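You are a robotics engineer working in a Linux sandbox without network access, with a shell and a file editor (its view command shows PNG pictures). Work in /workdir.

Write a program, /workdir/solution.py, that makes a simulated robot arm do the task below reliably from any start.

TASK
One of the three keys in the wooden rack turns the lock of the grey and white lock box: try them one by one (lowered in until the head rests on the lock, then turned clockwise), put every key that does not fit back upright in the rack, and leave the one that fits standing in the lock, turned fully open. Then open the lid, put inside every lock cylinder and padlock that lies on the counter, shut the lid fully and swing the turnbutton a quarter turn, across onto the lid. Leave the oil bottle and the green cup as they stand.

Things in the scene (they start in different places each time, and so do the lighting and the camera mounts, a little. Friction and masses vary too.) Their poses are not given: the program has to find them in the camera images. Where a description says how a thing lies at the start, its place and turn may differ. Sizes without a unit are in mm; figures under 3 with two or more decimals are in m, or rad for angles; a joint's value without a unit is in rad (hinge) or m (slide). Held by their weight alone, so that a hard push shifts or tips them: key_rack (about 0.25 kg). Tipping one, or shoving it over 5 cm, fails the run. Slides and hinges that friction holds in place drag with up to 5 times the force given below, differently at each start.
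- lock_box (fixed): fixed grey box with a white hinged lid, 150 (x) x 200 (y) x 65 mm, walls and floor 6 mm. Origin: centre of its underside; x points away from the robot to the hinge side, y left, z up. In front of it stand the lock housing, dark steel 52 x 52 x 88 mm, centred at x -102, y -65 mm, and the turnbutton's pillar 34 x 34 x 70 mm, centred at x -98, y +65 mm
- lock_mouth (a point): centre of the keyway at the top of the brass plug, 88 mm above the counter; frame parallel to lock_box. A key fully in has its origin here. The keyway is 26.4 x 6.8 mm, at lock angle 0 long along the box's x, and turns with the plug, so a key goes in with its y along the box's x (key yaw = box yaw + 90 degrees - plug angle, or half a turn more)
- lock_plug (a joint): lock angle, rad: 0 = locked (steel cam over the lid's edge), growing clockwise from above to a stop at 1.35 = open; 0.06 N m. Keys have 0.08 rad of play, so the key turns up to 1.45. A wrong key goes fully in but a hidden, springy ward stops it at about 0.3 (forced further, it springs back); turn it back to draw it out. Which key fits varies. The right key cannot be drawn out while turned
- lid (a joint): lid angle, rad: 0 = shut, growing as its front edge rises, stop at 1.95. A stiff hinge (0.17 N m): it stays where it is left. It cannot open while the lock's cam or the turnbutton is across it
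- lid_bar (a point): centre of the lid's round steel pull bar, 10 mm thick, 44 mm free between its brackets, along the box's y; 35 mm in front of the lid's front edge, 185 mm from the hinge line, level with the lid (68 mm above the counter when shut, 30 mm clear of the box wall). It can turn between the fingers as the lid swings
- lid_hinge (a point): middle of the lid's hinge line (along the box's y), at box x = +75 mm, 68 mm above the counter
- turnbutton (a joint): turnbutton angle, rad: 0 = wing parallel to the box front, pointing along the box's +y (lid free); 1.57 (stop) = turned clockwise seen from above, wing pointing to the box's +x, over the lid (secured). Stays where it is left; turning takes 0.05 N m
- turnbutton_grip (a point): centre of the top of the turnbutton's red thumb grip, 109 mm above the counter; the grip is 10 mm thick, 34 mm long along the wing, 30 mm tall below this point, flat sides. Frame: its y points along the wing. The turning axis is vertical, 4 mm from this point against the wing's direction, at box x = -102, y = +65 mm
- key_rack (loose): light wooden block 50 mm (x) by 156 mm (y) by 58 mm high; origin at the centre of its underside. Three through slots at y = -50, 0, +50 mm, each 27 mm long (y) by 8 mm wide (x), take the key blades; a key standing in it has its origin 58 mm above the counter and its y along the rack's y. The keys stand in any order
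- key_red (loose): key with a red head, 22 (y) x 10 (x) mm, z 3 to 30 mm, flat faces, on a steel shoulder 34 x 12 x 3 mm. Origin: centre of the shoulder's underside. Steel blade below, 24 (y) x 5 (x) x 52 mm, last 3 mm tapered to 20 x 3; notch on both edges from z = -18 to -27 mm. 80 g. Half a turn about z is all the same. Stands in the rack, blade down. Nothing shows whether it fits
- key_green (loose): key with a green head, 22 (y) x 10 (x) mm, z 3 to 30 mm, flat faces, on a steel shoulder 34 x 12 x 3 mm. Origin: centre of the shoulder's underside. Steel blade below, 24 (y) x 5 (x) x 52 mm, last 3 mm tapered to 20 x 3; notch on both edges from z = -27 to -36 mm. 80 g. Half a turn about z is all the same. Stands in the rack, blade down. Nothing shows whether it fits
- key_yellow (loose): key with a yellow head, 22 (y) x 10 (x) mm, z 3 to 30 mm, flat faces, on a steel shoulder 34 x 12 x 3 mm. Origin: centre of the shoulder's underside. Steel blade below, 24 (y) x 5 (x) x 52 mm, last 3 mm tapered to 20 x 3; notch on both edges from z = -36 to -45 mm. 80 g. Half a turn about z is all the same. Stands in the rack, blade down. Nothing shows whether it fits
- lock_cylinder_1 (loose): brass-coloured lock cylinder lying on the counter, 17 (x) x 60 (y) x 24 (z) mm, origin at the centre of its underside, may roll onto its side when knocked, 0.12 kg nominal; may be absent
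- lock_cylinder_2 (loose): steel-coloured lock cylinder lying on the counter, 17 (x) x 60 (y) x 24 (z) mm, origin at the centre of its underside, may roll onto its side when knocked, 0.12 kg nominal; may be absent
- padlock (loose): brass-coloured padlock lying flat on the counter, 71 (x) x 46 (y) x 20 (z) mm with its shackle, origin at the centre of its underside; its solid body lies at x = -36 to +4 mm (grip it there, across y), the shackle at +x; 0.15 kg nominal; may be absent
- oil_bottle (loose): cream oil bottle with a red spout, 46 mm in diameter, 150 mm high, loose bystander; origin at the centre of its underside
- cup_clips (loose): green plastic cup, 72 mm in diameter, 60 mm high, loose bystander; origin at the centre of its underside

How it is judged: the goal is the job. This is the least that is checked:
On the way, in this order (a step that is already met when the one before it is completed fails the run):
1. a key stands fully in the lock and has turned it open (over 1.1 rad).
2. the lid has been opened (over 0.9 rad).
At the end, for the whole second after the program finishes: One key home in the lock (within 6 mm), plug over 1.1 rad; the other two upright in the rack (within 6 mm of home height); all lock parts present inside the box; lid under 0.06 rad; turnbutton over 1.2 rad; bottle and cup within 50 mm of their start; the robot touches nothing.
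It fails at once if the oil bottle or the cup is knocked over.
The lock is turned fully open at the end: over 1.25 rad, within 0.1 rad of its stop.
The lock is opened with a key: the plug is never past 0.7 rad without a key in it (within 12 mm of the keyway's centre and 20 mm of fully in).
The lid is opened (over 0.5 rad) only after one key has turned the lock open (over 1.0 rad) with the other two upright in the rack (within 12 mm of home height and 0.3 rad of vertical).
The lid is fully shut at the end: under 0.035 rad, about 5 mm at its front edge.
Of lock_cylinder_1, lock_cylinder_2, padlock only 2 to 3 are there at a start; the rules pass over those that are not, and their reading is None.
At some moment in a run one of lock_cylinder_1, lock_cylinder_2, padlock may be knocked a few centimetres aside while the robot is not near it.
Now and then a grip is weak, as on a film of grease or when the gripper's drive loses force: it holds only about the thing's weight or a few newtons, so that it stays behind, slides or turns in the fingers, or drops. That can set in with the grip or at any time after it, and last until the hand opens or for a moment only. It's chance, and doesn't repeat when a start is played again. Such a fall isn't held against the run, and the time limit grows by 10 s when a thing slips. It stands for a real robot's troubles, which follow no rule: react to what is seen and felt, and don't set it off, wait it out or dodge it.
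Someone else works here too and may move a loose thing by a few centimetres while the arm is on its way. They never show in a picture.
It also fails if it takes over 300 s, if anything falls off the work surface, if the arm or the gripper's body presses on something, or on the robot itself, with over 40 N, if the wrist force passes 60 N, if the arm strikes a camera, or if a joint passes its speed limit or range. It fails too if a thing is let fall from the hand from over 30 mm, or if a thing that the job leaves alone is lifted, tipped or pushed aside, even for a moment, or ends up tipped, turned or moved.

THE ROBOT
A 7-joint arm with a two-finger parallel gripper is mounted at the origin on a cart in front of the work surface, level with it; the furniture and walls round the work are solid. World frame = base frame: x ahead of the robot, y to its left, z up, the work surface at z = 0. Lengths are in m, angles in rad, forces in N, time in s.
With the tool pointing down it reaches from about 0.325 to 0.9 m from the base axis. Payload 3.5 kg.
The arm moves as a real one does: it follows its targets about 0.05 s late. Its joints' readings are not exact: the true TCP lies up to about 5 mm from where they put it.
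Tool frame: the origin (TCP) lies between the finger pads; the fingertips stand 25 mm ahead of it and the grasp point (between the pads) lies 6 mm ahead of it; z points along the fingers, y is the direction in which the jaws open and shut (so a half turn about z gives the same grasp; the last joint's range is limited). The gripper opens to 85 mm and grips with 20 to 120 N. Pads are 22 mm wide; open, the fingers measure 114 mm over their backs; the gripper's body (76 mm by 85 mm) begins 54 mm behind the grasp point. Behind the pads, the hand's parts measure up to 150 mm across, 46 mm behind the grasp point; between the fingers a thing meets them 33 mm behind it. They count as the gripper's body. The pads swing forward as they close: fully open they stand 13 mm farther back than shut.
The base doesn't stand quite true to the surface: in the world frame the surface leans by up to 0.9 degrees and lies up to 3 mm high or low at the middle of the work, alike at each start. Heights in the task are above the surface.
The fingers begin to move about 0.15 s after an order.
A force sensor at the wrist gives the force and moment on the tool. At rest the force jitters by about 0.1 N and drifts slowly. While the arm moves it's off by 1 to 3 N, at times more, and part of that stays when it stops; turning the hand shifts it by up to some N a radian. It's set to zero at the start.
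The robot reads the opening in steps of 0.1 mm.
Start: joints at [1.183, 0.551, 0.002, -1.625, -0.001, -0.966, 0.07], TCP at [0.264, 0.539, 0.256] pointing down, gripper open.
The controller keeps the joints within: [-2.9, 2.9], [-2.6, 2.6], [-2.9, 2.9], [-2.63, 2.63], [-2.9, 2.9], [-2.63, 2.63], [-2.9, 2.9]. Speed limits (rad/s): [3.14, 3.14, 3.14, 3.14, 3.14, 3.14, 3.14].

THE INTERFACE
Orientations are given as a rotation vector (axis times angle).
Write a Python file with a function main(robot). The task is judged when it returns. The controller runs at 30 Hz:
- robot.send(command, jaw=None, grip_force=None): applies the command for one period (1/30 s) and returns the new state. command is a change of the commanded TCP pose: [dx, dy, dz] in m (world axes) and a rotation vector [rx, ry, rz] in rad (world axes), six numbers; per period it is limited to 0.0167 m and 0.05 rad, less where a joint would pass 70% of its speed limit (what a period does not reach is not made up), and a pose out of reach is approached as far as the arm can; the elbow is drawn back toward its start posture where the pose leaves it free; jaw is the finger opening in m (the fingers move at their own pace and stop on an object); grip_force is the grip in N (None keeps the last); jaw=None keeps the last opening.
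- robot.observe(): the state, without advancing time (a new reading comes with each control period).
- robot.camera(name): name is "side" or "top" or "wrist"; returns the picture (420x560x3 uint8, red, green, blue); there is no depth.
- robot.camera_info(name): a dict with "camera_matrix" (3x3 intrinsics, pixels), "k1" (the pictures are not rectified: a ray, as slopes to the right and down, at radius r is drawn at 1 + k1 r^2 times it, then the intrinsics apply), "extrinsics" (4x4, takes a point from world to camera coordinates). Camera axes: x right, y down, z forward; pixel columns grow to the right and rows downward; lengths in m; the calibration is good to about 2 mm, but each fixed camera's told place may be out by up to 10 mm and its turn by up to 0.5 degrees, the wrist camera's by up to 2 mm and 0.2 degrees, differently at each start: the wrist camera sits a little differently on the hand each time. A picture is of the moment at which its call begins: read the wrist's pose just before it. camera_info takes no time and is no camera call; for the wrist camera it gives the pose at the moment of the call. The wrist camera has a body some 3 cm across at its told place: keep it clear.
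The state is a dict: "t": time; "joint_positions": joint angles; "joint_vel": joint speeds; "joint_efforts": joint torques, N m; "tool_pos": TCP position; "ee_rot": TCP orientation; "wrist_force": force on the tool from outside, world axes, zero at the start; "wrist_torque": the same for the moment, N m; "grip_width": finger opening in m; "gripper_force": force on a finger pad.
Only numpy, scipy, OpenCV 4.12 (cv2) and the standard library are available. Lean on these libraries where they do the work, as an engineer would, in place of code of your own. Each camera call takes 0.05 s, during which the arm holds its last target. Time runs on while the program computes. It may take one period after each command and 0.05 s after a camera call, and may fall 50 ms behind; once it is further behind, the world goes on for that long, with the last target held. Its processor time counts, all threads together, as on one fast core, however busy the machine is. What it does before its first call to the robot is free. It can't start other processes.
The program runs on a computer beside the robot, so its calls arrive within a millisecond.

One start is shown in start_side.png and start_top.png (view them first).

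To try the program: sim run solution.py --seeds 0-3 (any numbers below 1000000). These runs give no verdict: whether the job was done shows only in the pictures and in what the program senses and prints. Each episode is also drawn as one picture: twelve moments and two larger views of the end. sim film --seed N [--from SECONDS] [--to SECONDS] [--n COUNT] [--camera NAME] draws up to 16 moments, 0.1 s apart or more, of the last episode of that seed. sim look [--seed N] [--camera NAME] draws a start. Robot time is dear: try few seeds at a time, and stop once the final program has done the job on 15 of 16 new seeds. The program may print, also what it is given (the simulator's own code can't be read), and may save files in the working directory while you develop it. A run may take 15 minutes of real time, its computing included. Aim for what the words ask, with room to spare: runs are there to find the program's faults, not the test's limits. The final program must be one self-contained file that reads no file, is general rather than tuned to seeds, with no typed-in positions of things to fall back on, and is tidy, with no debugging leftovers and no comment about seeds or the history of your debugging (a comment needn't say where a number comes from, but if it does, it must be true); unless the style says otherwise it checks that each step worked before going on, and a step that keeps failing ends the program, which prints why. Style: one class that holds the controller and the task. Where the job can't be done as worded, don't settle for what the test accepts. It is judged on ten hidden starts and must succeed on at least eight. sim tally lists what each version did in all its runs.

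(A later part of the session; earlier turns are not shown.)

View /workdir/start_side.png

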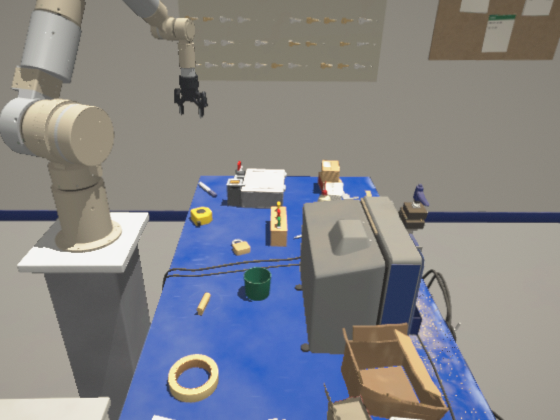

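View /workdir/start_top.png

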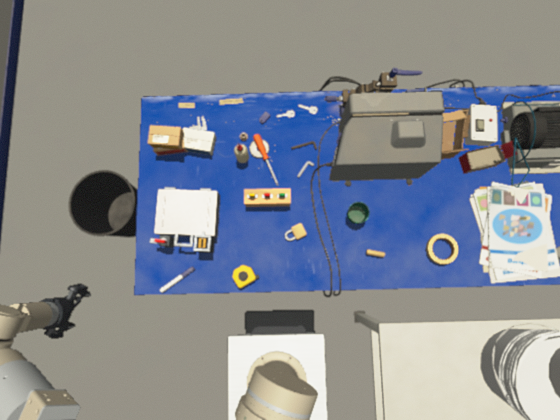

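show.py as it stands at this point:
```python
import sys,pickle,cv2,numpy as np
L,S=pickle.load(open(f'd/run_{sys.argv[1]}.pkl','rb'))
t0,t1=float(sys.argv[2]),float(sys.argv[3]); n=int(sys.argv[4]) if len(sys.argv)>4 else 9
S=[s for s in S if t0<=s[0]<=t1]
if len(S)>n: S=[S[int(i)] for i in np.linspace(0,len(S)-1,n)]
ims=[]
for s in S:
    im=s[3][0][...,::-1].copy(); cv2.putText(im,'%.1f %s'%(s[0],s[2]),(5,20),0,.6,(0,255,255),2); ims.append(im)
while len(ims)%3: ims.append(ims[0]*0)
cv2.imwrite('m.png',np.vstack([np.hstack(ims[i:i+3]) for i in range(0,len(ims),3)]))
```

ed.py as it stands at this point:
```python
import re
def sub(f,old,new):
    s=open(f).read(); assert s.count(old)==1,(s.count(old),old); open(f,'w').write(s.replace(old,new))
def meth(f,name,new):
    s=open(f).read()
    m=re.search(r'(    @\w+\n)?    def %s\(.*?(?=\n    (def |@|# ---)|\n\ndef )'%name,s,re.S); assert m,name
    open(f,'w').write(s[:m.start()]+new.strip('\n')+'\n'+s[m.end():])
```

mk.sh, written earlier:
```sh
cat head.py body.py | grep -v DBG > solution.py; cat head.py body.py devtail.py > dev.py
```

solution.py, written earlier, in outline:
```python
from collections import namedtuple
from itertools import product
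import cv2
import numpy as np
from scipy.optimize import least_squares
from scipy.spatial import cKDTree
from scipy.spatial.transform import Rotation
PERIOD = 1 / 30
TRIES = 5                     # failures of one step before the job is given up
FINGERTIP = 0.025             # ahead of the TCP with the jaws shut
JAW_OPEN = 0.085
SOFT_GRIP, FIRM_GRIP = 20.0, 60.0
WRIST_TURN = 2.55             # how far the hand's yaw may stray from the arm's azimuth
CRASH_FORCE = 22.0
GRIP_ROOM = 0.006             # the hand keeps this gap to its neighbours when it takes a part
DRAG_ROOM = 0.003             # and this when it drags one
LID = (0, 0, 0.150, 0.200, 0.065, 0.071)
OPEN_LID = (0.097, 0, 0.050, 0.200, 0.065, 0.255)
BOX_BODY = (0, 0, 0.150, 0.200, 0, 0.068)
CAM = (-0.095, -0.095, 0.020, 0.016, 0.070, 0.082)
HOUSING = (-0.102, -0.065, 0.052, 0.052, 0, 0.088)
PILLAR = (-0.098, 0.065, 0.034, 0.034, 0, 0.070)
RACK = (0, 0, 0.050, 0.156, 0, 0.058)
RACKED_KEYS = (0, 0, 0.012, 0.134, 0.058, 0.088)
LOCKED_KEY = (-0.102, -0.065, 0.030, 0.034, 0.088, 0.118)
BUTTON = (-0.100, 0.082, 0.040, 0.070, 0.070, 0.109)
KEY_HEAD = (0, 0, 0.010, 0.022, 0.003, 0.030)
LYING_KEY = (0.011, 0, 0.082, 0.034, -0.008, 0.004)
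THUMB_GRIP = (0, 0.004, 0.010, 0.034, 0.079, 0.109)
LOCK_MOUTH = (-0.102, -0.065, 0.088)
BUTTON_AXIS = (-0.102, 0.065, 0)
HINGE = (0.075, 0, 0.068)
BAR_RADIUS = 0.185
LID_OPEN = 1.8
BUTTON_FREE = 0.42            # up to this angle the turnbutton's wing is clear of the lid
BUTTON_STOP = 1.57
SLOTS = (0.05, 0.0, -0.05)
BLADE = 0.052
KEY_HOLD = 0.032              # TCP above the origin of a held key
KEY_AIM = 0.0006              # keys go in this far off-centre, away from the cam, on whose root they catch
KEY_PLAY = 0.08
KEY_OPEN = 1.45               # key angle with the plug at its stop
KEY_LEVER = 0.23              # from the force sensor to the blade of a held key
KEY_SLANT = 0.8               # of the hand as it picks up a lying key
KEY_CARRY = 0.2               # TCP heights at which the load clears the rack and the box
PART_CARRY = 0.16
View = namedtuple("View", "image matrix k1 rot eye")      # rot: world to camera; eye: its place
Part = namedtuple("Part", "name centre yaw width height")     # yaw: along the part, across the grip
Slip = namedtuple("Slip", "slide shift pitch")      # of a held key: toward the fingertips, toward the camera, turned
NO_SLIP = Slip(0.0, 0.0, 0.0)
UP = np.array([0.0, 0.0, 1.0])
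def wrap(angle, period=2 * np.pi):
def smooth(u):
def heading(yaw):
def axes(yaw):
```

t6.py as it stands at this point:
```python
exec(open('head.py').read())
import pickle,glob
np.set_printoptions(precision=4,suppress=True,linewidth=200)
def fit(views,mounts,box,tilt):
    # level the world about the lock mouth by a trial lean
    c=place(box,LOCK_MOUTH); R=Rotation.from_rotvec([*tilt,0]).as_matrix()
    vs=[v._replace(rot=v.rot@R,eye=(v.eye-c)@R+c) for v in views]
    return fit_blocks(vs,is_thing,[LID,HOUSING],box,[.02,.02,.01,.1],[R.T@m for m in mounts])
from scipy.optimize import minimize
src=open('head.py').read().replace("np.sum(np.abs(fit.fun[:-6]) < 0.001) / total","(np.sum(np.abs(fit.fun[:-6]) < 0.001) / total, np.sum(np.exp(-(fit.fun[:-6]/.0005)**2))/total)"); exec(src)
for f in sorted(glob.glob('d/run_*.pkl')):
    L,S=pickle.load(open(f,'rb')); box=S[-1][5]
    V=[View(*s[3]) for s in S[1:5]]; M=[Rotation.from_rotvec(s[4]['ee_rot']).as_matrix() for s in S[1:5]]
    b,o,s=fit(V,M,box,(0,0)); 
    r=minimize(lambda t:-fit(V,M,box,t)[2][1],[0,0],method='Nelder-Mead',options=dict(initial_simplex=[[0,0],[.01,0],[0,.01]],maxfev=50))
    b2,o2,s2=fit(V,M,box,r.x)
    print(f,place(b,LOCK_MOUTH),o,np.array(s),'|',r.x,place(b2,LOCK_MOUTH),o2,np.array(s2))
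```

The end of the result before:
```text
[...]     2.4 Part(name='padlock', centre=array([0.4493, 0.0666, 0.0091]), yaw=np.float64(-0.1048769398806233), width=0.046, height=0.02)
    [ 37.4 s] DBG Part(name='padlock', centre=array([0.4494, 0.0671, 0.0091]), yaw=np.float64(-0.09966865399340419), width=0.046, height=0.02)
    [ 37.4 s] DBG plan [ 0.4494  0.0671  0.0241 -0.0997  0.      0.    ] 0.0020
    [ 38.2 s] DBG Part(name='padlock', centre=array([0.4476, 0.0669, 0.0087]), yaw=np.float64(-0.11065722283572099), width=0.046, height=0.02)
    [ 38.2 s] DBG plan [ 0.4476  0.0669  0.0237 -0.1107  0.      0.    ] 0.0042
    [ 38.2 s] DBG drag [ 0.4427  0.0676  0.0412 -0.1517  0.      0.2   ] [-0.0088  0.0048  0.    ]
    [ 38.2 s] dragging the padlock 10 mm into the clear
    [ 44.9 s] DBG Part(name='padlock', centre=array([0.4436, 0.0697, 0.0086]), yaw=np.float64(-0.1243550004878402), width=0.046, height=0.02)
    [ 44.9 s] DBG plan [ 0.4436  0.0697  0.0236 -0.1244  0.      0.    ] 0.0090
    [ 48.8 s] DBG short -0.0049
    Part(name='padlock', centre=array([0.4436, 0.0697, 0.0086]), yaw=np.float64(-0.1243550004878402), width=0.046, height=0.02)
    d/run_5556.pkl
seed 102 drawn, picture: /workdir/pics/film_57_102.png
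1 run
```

```bash
cd /workdir && python3 show.py 5556 22 46 12
```

View /workdir/m.png

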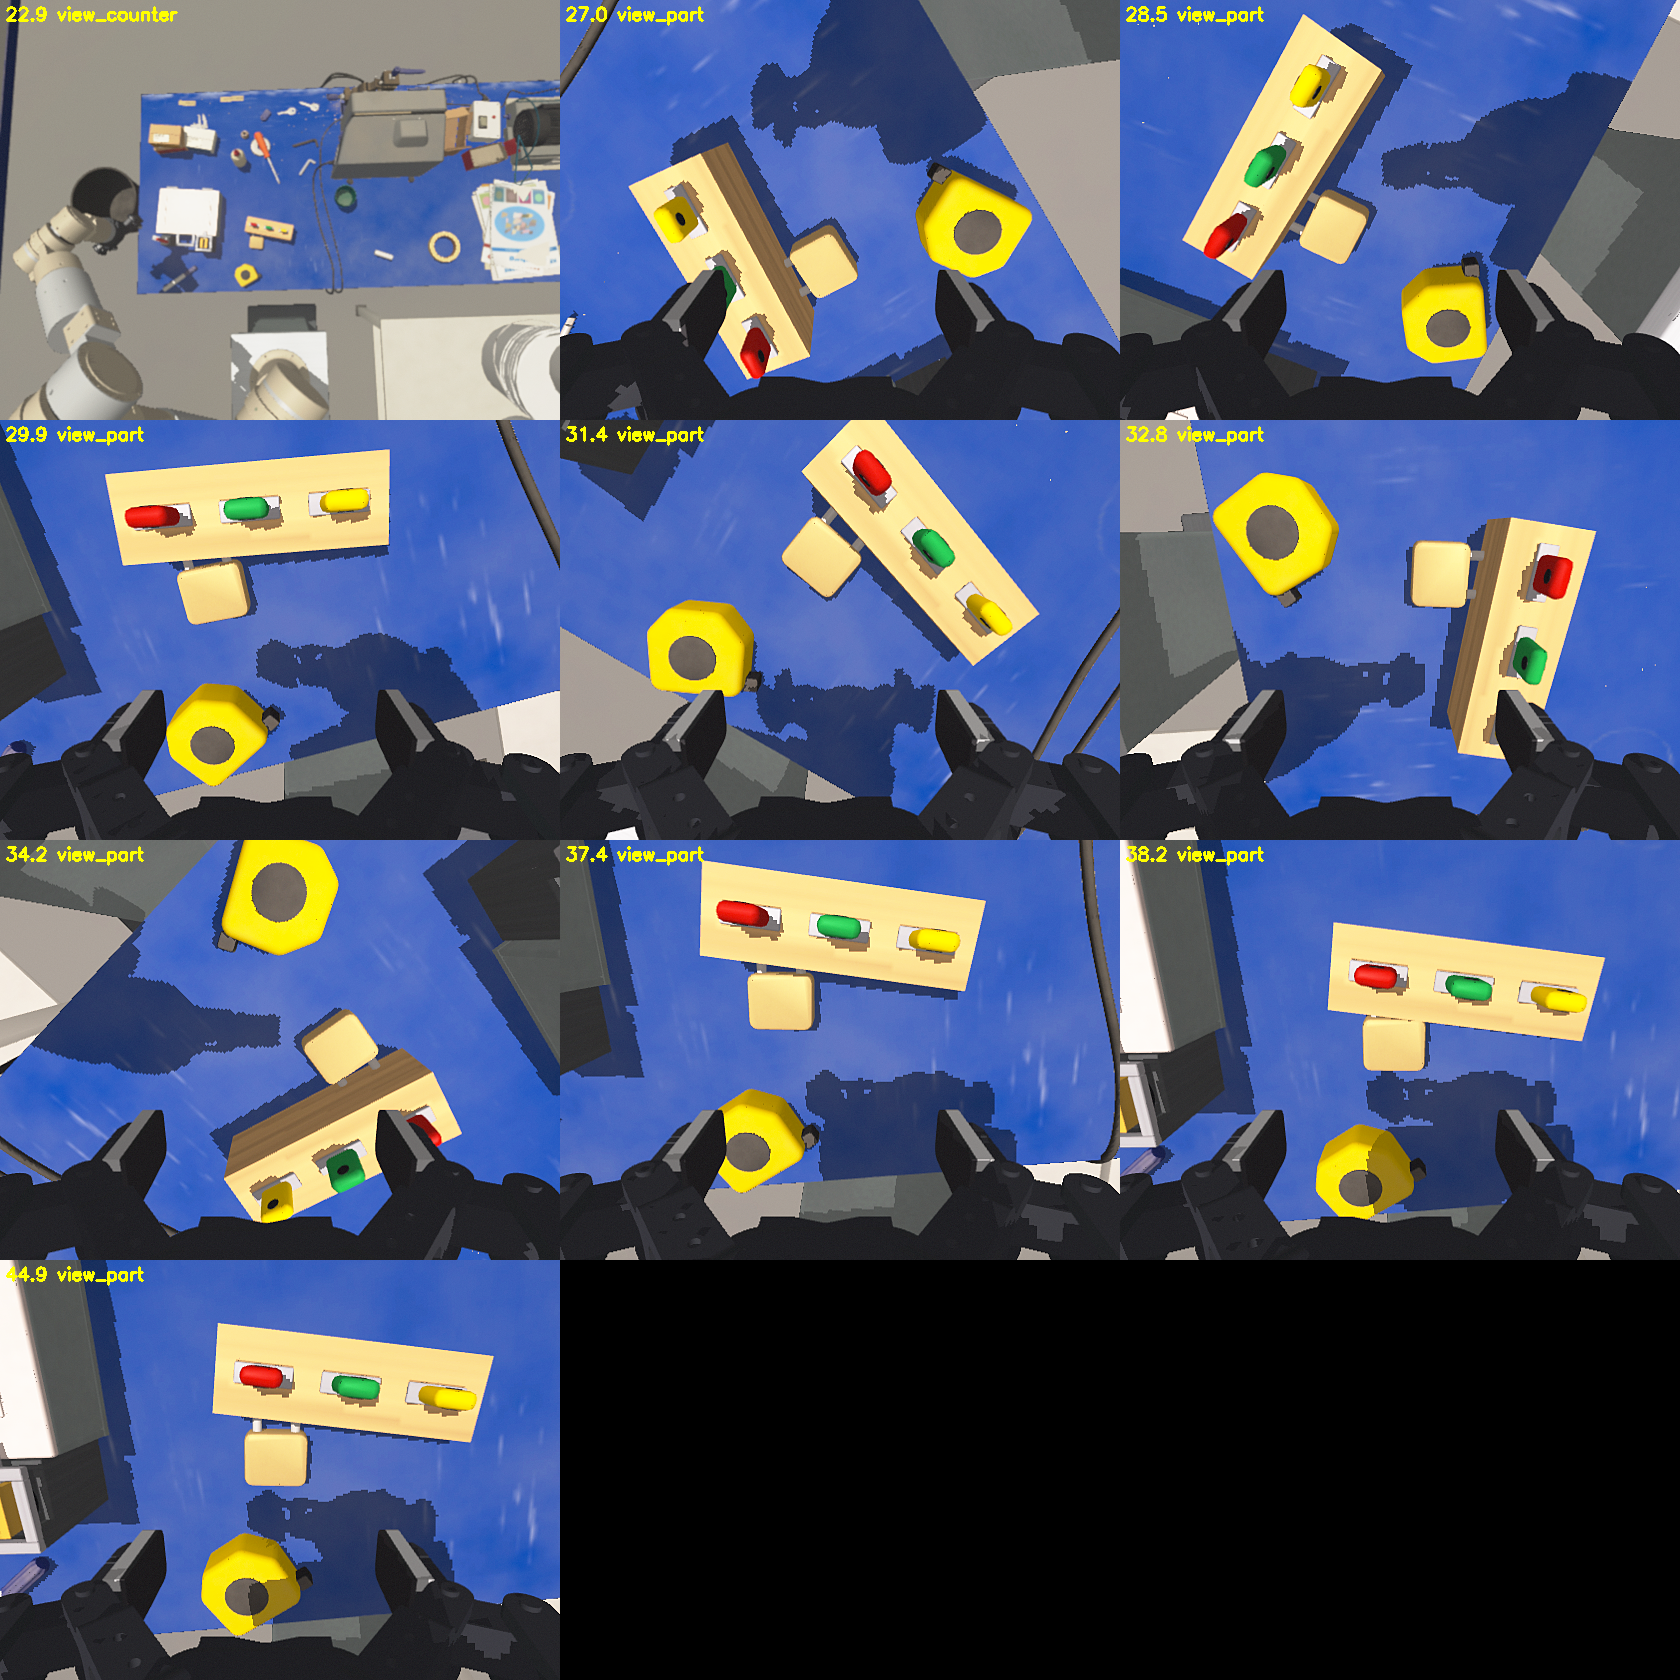

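```bash
cd /workdir && cat > h9.py <<'EOF'
def run(self):
    try:
        self.survey(); self.view_rack(); r=self.rack.copy(); self.wait(2)
        top=self.view_counter(); p=self.parts['padlock']
        print(self.pick_part(top,p)); self.tare()
        for i in range(90):
            self.shift(0.0007*UP)
            if i%6==0: print(self.position[2],self.wrench)
            if self.wrench[2]<-4: break
        self.touch(-UP,0.08,4,.03); self.let_go(); self.view_rack(); print(self.rack-r)
    except (TimeoutError,RuntimeError) as e: print(e)
Dev.run=run
EOF
cat dev.py h9.py > e9.py; sim run e9.py --seeds 102
```

```text
seed 102: ran (42.77 s, 0.48 s of it while the program computed)
  peaks (forces smoothed over 0.04 s; joint_speed as a share of its limit): {'wrist_N': 30.37, 'joint_speed': 0.44}; upsets: ['padlock knocked at 11.6 s']
  printed:
    [  8.7 s] DBG button 0.22 0.82
    [  8.7 s] the box stands at x 0.556, y 0.288, turned -0.08 rad; on the counter: steel cylinder, padlock
    [  8.7 s] DBG z -0.0062 offset [-0.0001  0.001 ] share 0.54 top [-0.0175 -0.0118 -0.0062]
    [ 16.9 s] DBG rack from top [-0.0035 -0.0062  0.     -0.0007]
    [ 19.3 s] DBG Part(name='padlock', centre=array([0.4496, 0.0671, 0.0091]), yaw=np.float64(-0.11065722283572099), width=0.046, height=0.02)
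    [ 19.3 s] DBG plan [ 0.4496  0.0671  0.0241 -0.1107  0.      0.    ] 0.0025
    [ 20.3 s] DBG Part(name='padlock', centre=array([0.4472, 0.0669, 0.0086]), yaw=np.float64(-0.1243550004878402), width=0.046, height=0.02)
    [ 20.3 s] DBG plan [ 0.4472  0.0669  0.0236 -0.1244  0.      0.    ] 0.0054
    [ 20.3 s] DBG drag [ 0.4423  0.0676  0.0411 -0.1516  0.      0.2   ] [-0.0061  0.0079  0.    ]
    [ 20.3 s] dragging the padlock 10 mm into the clear
    [ 27.1 s] DBG Part(name='padlock', centre=array([0.4463, 0.0701, 0.0085]), yaw=np.float64(-0.11065722283572099), width=0.046, height=0.02)
    [ 27.1 s] DBG plan [ 0.4463  0.0701  0.0235 -0.1107  0.      0.    ] 0.0061
    [ 31.1 s] DBG short -0.0048
    Part(name='padlock', centre=array([0.4463, 0.0701, 0.0085]), yaw=np.float64(-0.11065722283572099), width=0.046, height=0.02)
    0.024137005852349302 [-0.1779 -0.1555 -1.5608 -0.0028  0.0159 -0.0059]
    0.028372794496942324 [-0.3912  0.0927 -2.5546  0.0181  0.0922 -0.0055]
    0.032808647611762214 [-0.4162  0.1713 -2.5006  0.0201  0.0986 -0.0042]
    0.03694829360417481 [-0.1878  0.1549 -2.498   0.0173  0.095  -0.0025]
    0.041144393515239075 [-0.1412  0.2439 -2.6967  0.0175  0.102  -0.01  ]
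    0.045344326915847166 [-0.2691 -0.433  -3.1514  0.018   0.1005 -0.0057]
    0.04954353545402917 [-0.5146  0.5801 -2.4804  0.0197  0.0902 -0.007 ]
    0.05374512363853282 [-0.5617 -0.3578 -2.6405  0.0179  0.1009 -0.0076]
    0.05794340257340718 [-0.6707  0.1455 -2.7417  0.0221  0.104  -0.0083]
    0.06214518074870704 [-0.1959 -0.2795 -2.8547  0.0258  0.0948 -0.0071]
    0.06634361871226349 [-0.4145  0.2113 -2.1611  0.0186  0.0926 -0.0122]
    0.07054261639204885 [ 0.0016  0.0292 -2.5432  0.0122  0.0951 -0.0133]
    0.07474399180447702 [-0.1903  0.135  -2.6042  0.0159  0.0997 -0.0028]
    0.0789429886786845 [-0.2626  0.2908 -2.7347  0.0145  0.0967 -0.0099]
    0.08314290393739951 [-0.135  -0.297  -3.1672  0.015   0.0967 -0.0085]
    [-0.0001  0.     -0.0003 -0.0004]
    d/run_5556.pkl
seed 102 drawn, picture: /workdir/pics/film_58_102.png
1 run
```

```bash
cd /workdir && cat > ends.py <<'EOF'
import sys,cv2,numpy as np,glob
ims=[]
for s in sys.argv[1:]:
    f=max(glob.glob(f'pics/film_*_{s}.png'),key=lambda f:int(f.split('_')[1])); im=cv2.imread(f)[675:].copy()
    cv2.putText(im,s,(10,60),0,1.2,(0,255,255),2); ims.append(im)
cv2.imwrite('m.png',np.vstack(ims))
EOF
python3 ends.py 100 101 103; sh mk.sh; sim run solution.py --seeds 104-107
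```

View /workdir/m.png

```text
seed 104: ran (177.72 s, 0.83 s of it while the program computed)
  peaks (forces smoothed over 0.04 s; joint_speed as a share of its limit): {'wrist_N': 19.57, 'joint_speed': 0.49}; upsets: ['lock_cylinder_2 knocked at 31.0 s']
  printed:
    [  8.4 s] the box stands at x 0.514, y 0.248, turned -0.15 rad; on the counter: steel cylinder, padlock
    [ 28.0 s] the green key does not fit
    [ 57.5 s] the red key does not fit
    [ 90.0 s] the yellow key fits
    [106.7 s] the lid is open
    [127.8 s] the padlock is in the box
    [148.1 s] the steel cylinder is in the box
    [165.1 s] the lid is shut
    [176.4 s] the turnbutton is across the lid: the job is done
seed 105: ran (135.07 s, 1.07 s of it while the program computed)
  peaks (forces smoothed over 0.04 s; joint_speed as a share of its limit): {'wrist_N': 20.08, 'joint_speed': 0.5}; upsets: ['lock_cylinder_2 knocked at 31.1 s', 'lock_cylinder_1 was moved 29 mm at 69.0 s']
  printed:
    [  8.1 s] the box stands at x 0.538, y 0.338, turned 0.00 rad; on the counter: brass cylinder, steel cylinder, padlock
    [ 30.6 s] the green key fits
    [ 47.5 s] the lid is open
    [ 66.8 s] the padlock is in the box
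    [ 86.7 s] the brass cylinder is in the box
    [106.3 s] the steel cylinder is in the box
    [122.7 s] the lid is shut
    [133.7 s] the turnbutton is across the lid: the job is done
seed 106: ran (50.46 s, 0.29 s of it while the program computed)
  peaks (forces smoothed over 0.04 s; joint_speed as a share of its limit): {'wrist_N': 15.44, 'joint_speed': 0.43}; upsets: ['lock_cylinder_1 knocked at 48.1 s']
  printed:
    [  8.1 s] the box stands at x 0.536, y 0.332, turned -0.02 rad; on the counter: brass cylinder, steel cylinder, padlock
    [ 17.5 s] try the green key: the key sits off-centre between the fingers
    [ 24.5 s] try the green key: the key sits off-centre between the fingers
    [ 31.9 s] the pads press the key's head with only 3 N
    [ 33.1 s] try the green key: the key sits off-centre between the fingers
    [ 40.5 s] the pads press the key's head with only 12 N
    [ 41.7 s] try the green key: the key sits off-centre between the fingers
    [ 49.1 s] try the green key: the key sits off-centre between the fingers
    [ 49.1 s] stopped: could not try the green key: the key sits off-centre between the fingers
seed 107: ran (134.02 s, 1.03 s of it while the program computed)
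  peaks (forces smoothed over 0.04 s; joint_speed as a share of its limit): {'wrist_N': 17.38, 'joint_speed': 0.51}; upsets: ['lock_cylinder_2 knocked at 54.8 s']
  printed:
    [  8.6 s] the box stands at x 0.547, y 0.313, turned -0.14 rad; on the counter: brass cylinder, steel cylinder, padlock
    [ 31.5 s] the red key fits
    [ 48.5 s] the lid is open
    [ 69.4 s] the padlock is in the box
    [ 88.9 s] the brass cylinder is in the box
    [104.3 s] the steel cylinder is in the box
    [120.8 s] the lid is shut
    [132.7 s] the turnbutton is across the lid: the job is done
seed 104 drawn, picture: /workdir/pics/film_62_104.png
seed 105 drawn, picture: /workdir/pics/film_62_105.png
seed 106 drawn, picture: /workdir/pics/film_62_106.png
seed 107 drawn, picture: /workdir/pics/film_62_107.png
4 run
```

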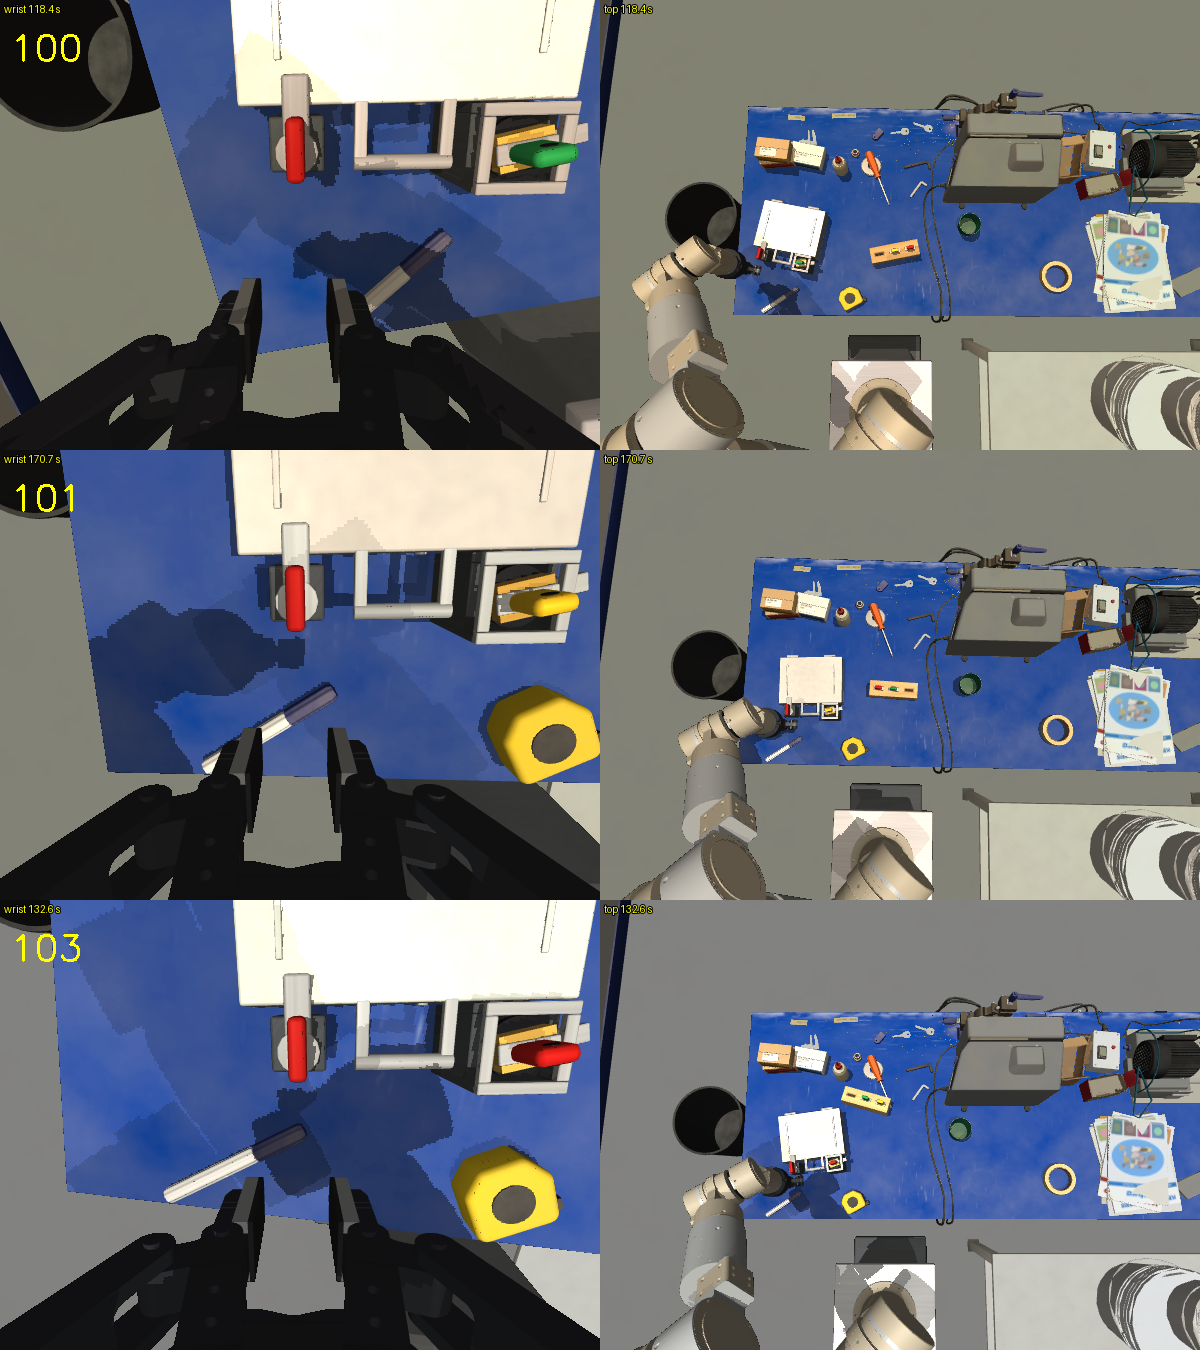

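```bash
cd /workdir && cat > h9.py <<'EOF'
def run(self):
    try:
        self.survey(); k=self.keys_in_rack(); print(k,self.rack)
        for c in ('green','red'):
            try: self.grip_key(c,self.slot_seat(k[c][0]),0)
            except RuntimeError as e: print(e)
            self.let_go()
    except (TimeoutError,RuntimeError) as e: print(e)
Dev.run=run
EOF
cat dev.py h9.py > e9.py; sim run e9.py --seeds 106 | tee o.txt; python3 show.py $(grep -o 'run_[0-9]*' o.txt | cut -c5-) 0 46 9
```

View /workdir/m.png

```text
seed 106: ran (24.57 s, 0.28 s of it while the program computed)
  peaks (forces smoothed over 0.04 s; joint_speed as a share of its limit): {'wrist_N': 4.1, 'joint_speed': 0.43}
  printed:
    [  8.1 s] DBG button 0.20 0.81
    [  8.1 s] the box stands at x 0.536, y 0.332, turned -0.02 rad; on the counter: brass cylinder, steel cylinder, padlock
    [  8.1 s] DBG z -0.0045 offset [0.0004 0.0009] share 0.49 top [-0.0039  0.0078 -0.0045]
    DBG find is_red 2 0.0 0.70
    DBG find is_green 0 0.0 0.78
    DBG find is_yellow 1 0.0 0.76
    {'red': (-0.05, np.float64(0.0)), 'green': (0.05, np.float64(0.0)), 'yellow': (0.0, np.float64(0.0))} [ 0.5975  0.0761  0.0002 -0.277 ]
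    [ 16.9 s] DBG marks [10.5208 -3.1942]
    the key sits off-centre between the fingers
    [ 22.8 s] DBG marks [-0.8502 -2.3374]
    d/run_5362.pkl
seed 106 drawn, picture: /workdir/pics/film_63_106.png
1 run
```

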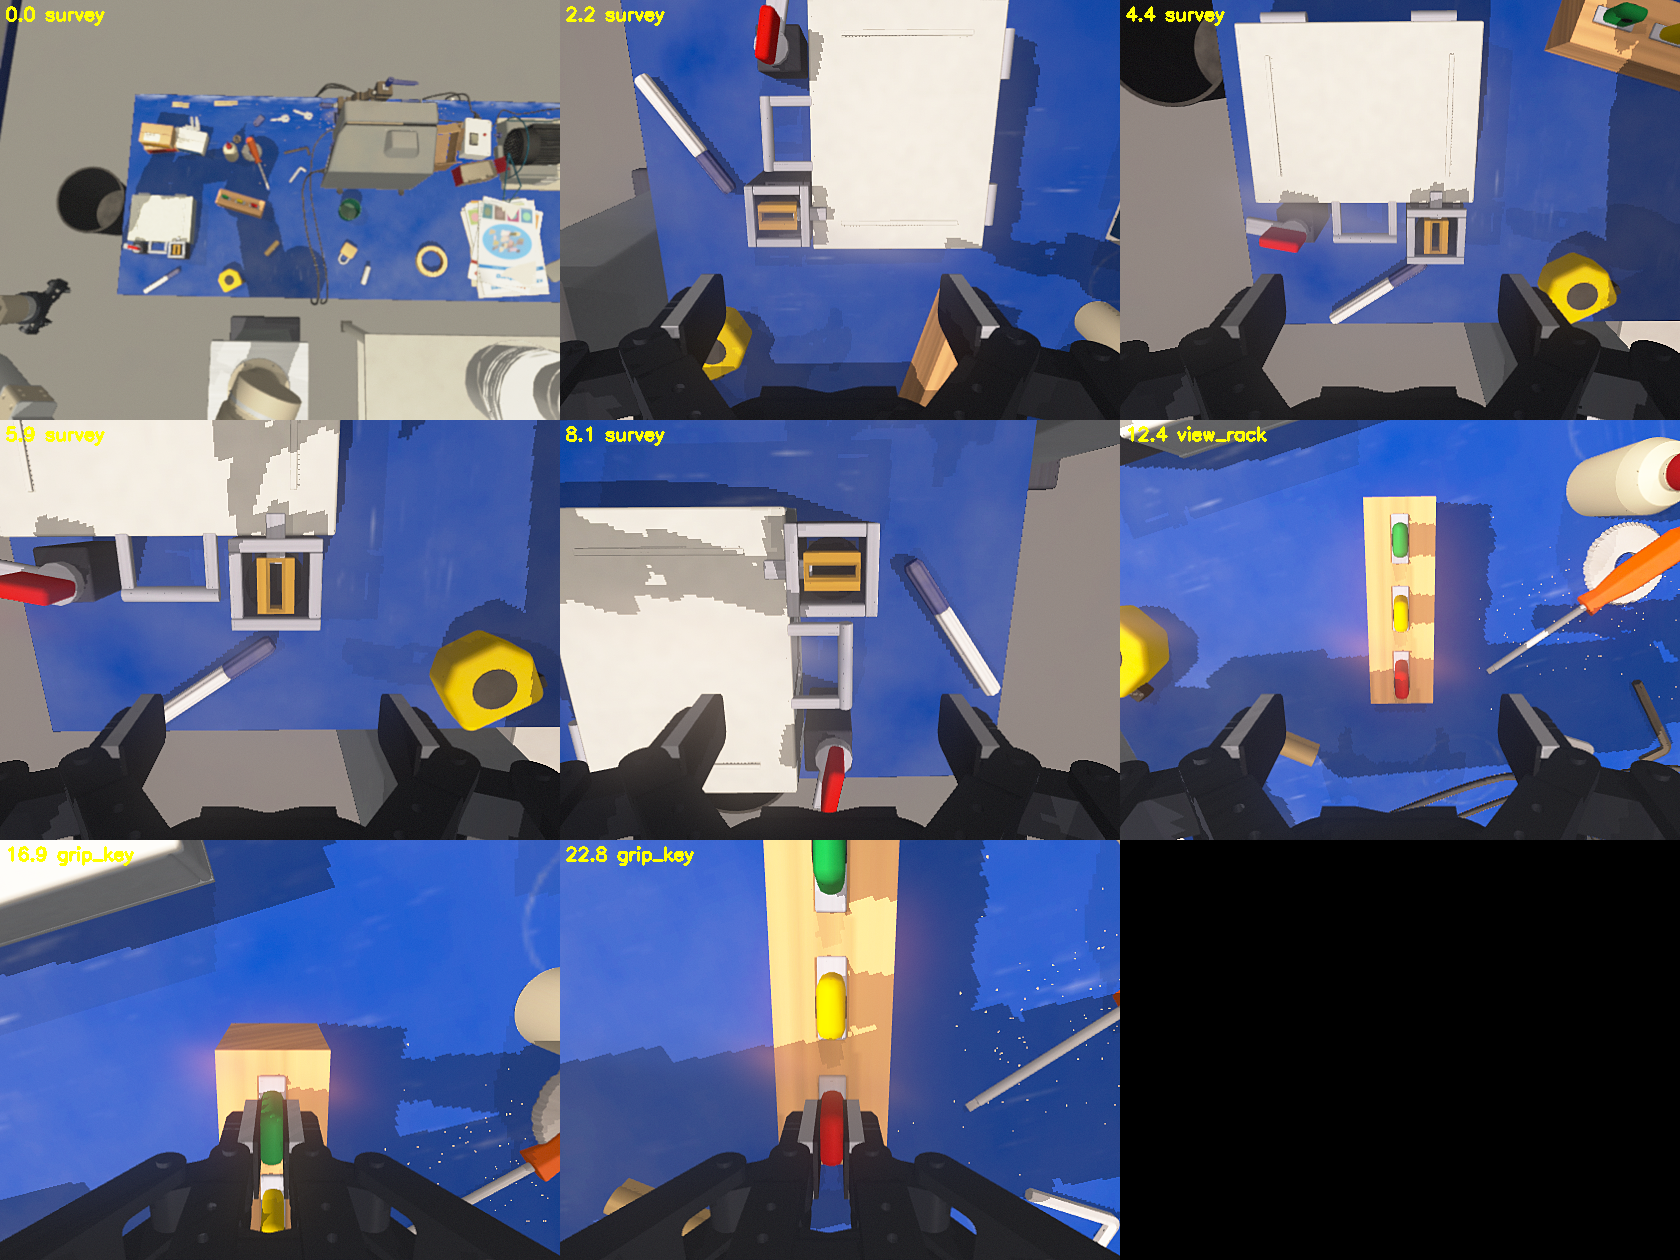

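```bash
cd /workdir && cat > t10.py <<'EOF'
exec(open('solution.py').read())
import pickle,glob
np.set_printoptions(precision=2,suppress=True,linewidth=200)
L,S=pickle.load(open('d/run_5362.pkl','rb'))
for s in S[-2:]:
    im=s[3][0]
    print([ (r,*im[r,267:277].mean(0).astype(int).tolist()) for r in list(range(238,275,2))+list(range(310,336,3))])
# montage of all held-key crops
ims=[]
for f in sorted(glob.glob('d/run_*.pkl')):
    L,S=pickle.load(open(f,'rb'))
    T=[s for s in S if s[2] in('grip_key','key_slip')]
    for s in T[::2][:8]:
        v=View(*s[3]); st=s[4]; R=Rotation.from_rotvec(st['ee_rot']).as_matrix()
        c,r=np.rint(project(v,np.array(st['tool_pos'])+.015*R[:,2])).astype(int)
        ims.append(v.image[r-70:r+70,c-25:c+25,::-1])
n=30
while len(ims)%n: ims.append(ims[0]*0)
cv2.imwrite('m.png',np.vstack([np.hstack(ims[i:i+n]) for i in range(0,len(ims),n)]))
EOF
python3 t10.py
```

View /workdir/m.png

```text
[(238, 246, 225, 222), (240, 247, 229, 226), (242, 247, 229, 226), (244, 247, 229, 227), (246, 246, 230, 228), (248, 248, 232, 232), (250, 229, 208, 198), (252, 141, 121, 72), (254, 138, 124, 75), (256, 131, 120, 73), (258, 126, 117, 72), (260, 120, 119, 70), (262, 114, 118, 69), (264, 109, 113, 66), (266, 105, 118, 66), (268, 101, 116, 65), (270, 97, 115, 64), (272, 94, 106, 61), (274, 90, 115, 62), (310, 60, 140, 68), (313, 58, 138, 66), (316, 57, 138, 67), (319, 55, 139, 66), (322, 50, 130, 62), (325, 224, 178, 111), (328, 252, 214, 138), (331, 253, 217, 140), (334, 151, 124, 110)]
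[(238, 188, 161, 152), (240, 188, 162, 155), (242, 187, 163, 157), (244, 186, 162, 157), (246, 184, 163, 160), (248, 184, 164, 162), (250, 171, 135, 132), (252, 146, 62, 45), (254, 145, 62, 47), (256, 144, 60, 46), (258, 142, 56, 42), (260, 141, 54, 41), (262, 141, 51, 40), (264, 141, 49, 39), (266, 141, 47, 39), (268, 140, 46, 36), (270, 139, 43, 35), (272, 138, 41, 33), (274, 146, 43, 35), (310, 193, 32, 31), (313, 193, 30, 31), (316, 192, 30, 30), (319, 192, 30, 30), (322, 185, 27, 28), (325, 146, 40, 67), (328, 50, 69, 136), (331, 50, 69, 136), (334, 48, 68, 135)]
```

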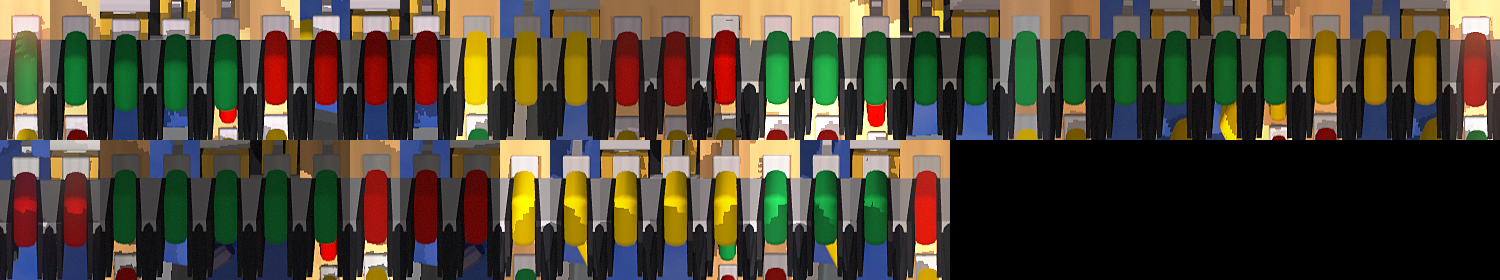

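```bash
cd /workdir && cp solution.py old_solution.py && cat > p.py <<'EOF'
from ed import *
meth('body.py','measure_head','''    def measure_head(self, view, colour):
        """First row, last row and middle column of the key's head between the fingers."""
        column, row = np.rint(project(view, self.position + 0.015 * self.rotation[:, 2])).astype(int)
        rgb = view.image[:, column - 25:column + 26].astype(np.float32)
        seen = KEYS[colour](rgb)
        strip = seen[:, 19:32].mean(1)
        runs = cv2.connectedComponents((strip[:, None] > 0.25).astype(np.uint8))[1][:, 0]
        near = runs[row - 30:row + 20]
        if not near.any():
            raise RuntimeError("the key's head is not to be seen between the fingers")
        first, last = np.flatnonzero(runs == np.bincount(near[near > 0]).argmax())[[0, -1]]
        across = seen[first + 8:first + 30].sum(0) + 1e-9
        # Glare can veil the head's hue, but not the step from the grey shoulder to its colour.
        vivid = np.maximum(1 - rgb[..., 2] / (rgb[..., :2].max(-1) + 1), 0)[:, 21:30].mean(1)
        step = max(np.flatnonzero(vivid[3:first + 5] - vivid[:first + 2] > 0.18), default=first)
        rise = np.maximum(np.diff(vivid[step - 4:step + 4]), 0) ** 2 + 1e-9
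        front = np.average(np.arange(step - 3, step + 4), weights=rise)
        rear = last - 2 + strip[last - 1:last + 3].sum()
        length = np.ptp(self.head_rows(view))
        if rear > front + length + 10:      # something of the same colour shows behind the head
            rear = front + length
        return np.array([front, rear, column + np.average(np.arange(-25, 26), weights=across)])
''')
EOF
python3 p.py; sh mk.sh; cat > t10.py <<'EOF'
import pickle,glob,numpy as np
import solution as N, old_solution as O
np.set_printoptions(precision=1,suppress=True,linewidth=200)
for f in sorted(glob.glob('d/run_*.pkl')):
    L,S=pickle.load(open(f,'rb')); out=[]
    for s in S:
        if s[2] not in('grip_key','key_slip'): continue
        v=N.View(*s[3]); r=[]
        for M in (O,N):
            j=M.LockBoxJob.__new__(M.LockBoxJob); j.state=s[4]
            c,w=np.rint(N.project(v,j.position+.015*j.rotation[:,2])).astype(int)
            col=max(N.KEYS,key=lambda k:N.KEYS[k](v.image[w-20:w+5,c-4:c+4].astype(float)).sum())
            try: r.append(j.measure_head(v,col)[0]-j.head_rows(v)[0])
            except RuntimeError: r.append(99)
        out.append(('\n  %s %.0f:'%(col,s[0]) if s[2]=='grip_key' else '')+' %.1f/%.1f'%tuple(r))
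    print(f,''.join(out))
EOF
python3 t10.py
```

```text
d/run_5306.pkl 
d/run_5362.pkl 
  green 17: 10.5/-1.5
  red 23: -0.9/-1.5
d/run_5404.pkl 
  green 18: -0.7/-0.8
  green 100: 2.5/2.5 2.3/2.2 2.3/2.3 2.3/2.3 2.1/2.1 2.1/2.1 2.1/2.1
  red 120: -1.2/-1.4 -1.3/-1.6 -1.1/-1.4 -1.1/-1.4 -1.0/-1.4 -1.0/-1.4 -1.0/-1.4 -1.3/-1.5 -1.3/-1.5 -1.2/-1.4
  yellow 149: -1.1/-1.6 -1.2/-1.6 -1.0/-1.4 -0.9/-1.4 -0.8/-1.4 -0.8/-1.4
d/run_5460.pkl 
  yellow 21: -1.0/-1.4 -1.0/-1.4 -0.8/-1.3 -0.8/-1.3 -0.9/-1.3 -0.9/-1.3
d/run_5468.pkl 
  red 17: -0.3/-0.7
d/run_5475.pkl 
  red 18: -0.6/-0.8
d/run_5500.pkl 
  red 17: -1.3/-1.6
  yellow 49: -1.3/-1.9
d/run_5532.pkl 
  green 18: -0.8/-1.2
d/run_5540.pkl 
  green 18: -0.6/-0.5
  green 26: -0.6/-0.4 -0.6/-0.4 -0.1/-0.1 -0.1/-0.1 -0.4/-0.4 -0.2/-0.2 -0.1/-0.1
d/run_5544.pkl 
  green 18: -1.0/-1.1
d/run_5556.pkl 
d/run_5594.pkl 
  green 18: -1.0/-1.2 -1.1/-1.2 -0.9/-1.2 -0.9/-1.2 -0.9/-1.2 -0.9/-1.2 -0.9/-1.2 -1.3/-1.2 -1.2/-1.2 -1.0/-1.2
  yellow 47: -1.5/-1.9 -1.5/-1.9 -1.5/-1.6 -1.6/-1.5 -1.5/-1.5 -1.5/-1.6
d/run_5616.pkl 
  red 18: 0.2/-0.5 0.1/-0.5 0.4/-0.4 0.3/-0.3 0.6/-0.3 0.6/-0.3
d/run_5686.pkl 
  green 18: -1.6/-1.8 -1.5/-1.8 -1.5/-1.8 -1.6/-1.8 -1.6/-1.8 -1.5/-1.8 -1.6/-1.8 -1.9/-1.8 -1.5/-1.8 -1.5/-1.8
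  red 47: -1.5/-1.9 -1.5/-1.9 -1.5/-1.9 -1.5/-1.9 -1.6/-1.9 -1.5/-1.9 -1.5/-1.9 -1.6/-1.9 -1.5/-1.9 -1.5/-1.9
  yellow 76: -2.3/-2.6 -2.3/-2.6 -1.9/-2.7 -1.9/-2.7 -1.9/-2.7 -1.9/-2.7
d/run_5807.pkl 
  yellow 18: -1.0/-1.4 -0.9/-1.5 -1.0/-1.4 -1.0/-1.4 -1.0/-1.4 -1.0/-1.4 -1.0/-1.4 -0.9/-1.5 -0.9/-1.5 -0.9/-1.4
  green 47: -1.9/-1.9 -2.0/-1.9 -1.9/-1.6 -1.9/-1.6 -1.9/-1.6 -1.9/-1.6
d/run_5869.pkl 
  red 17: -0.8/-1.2
```

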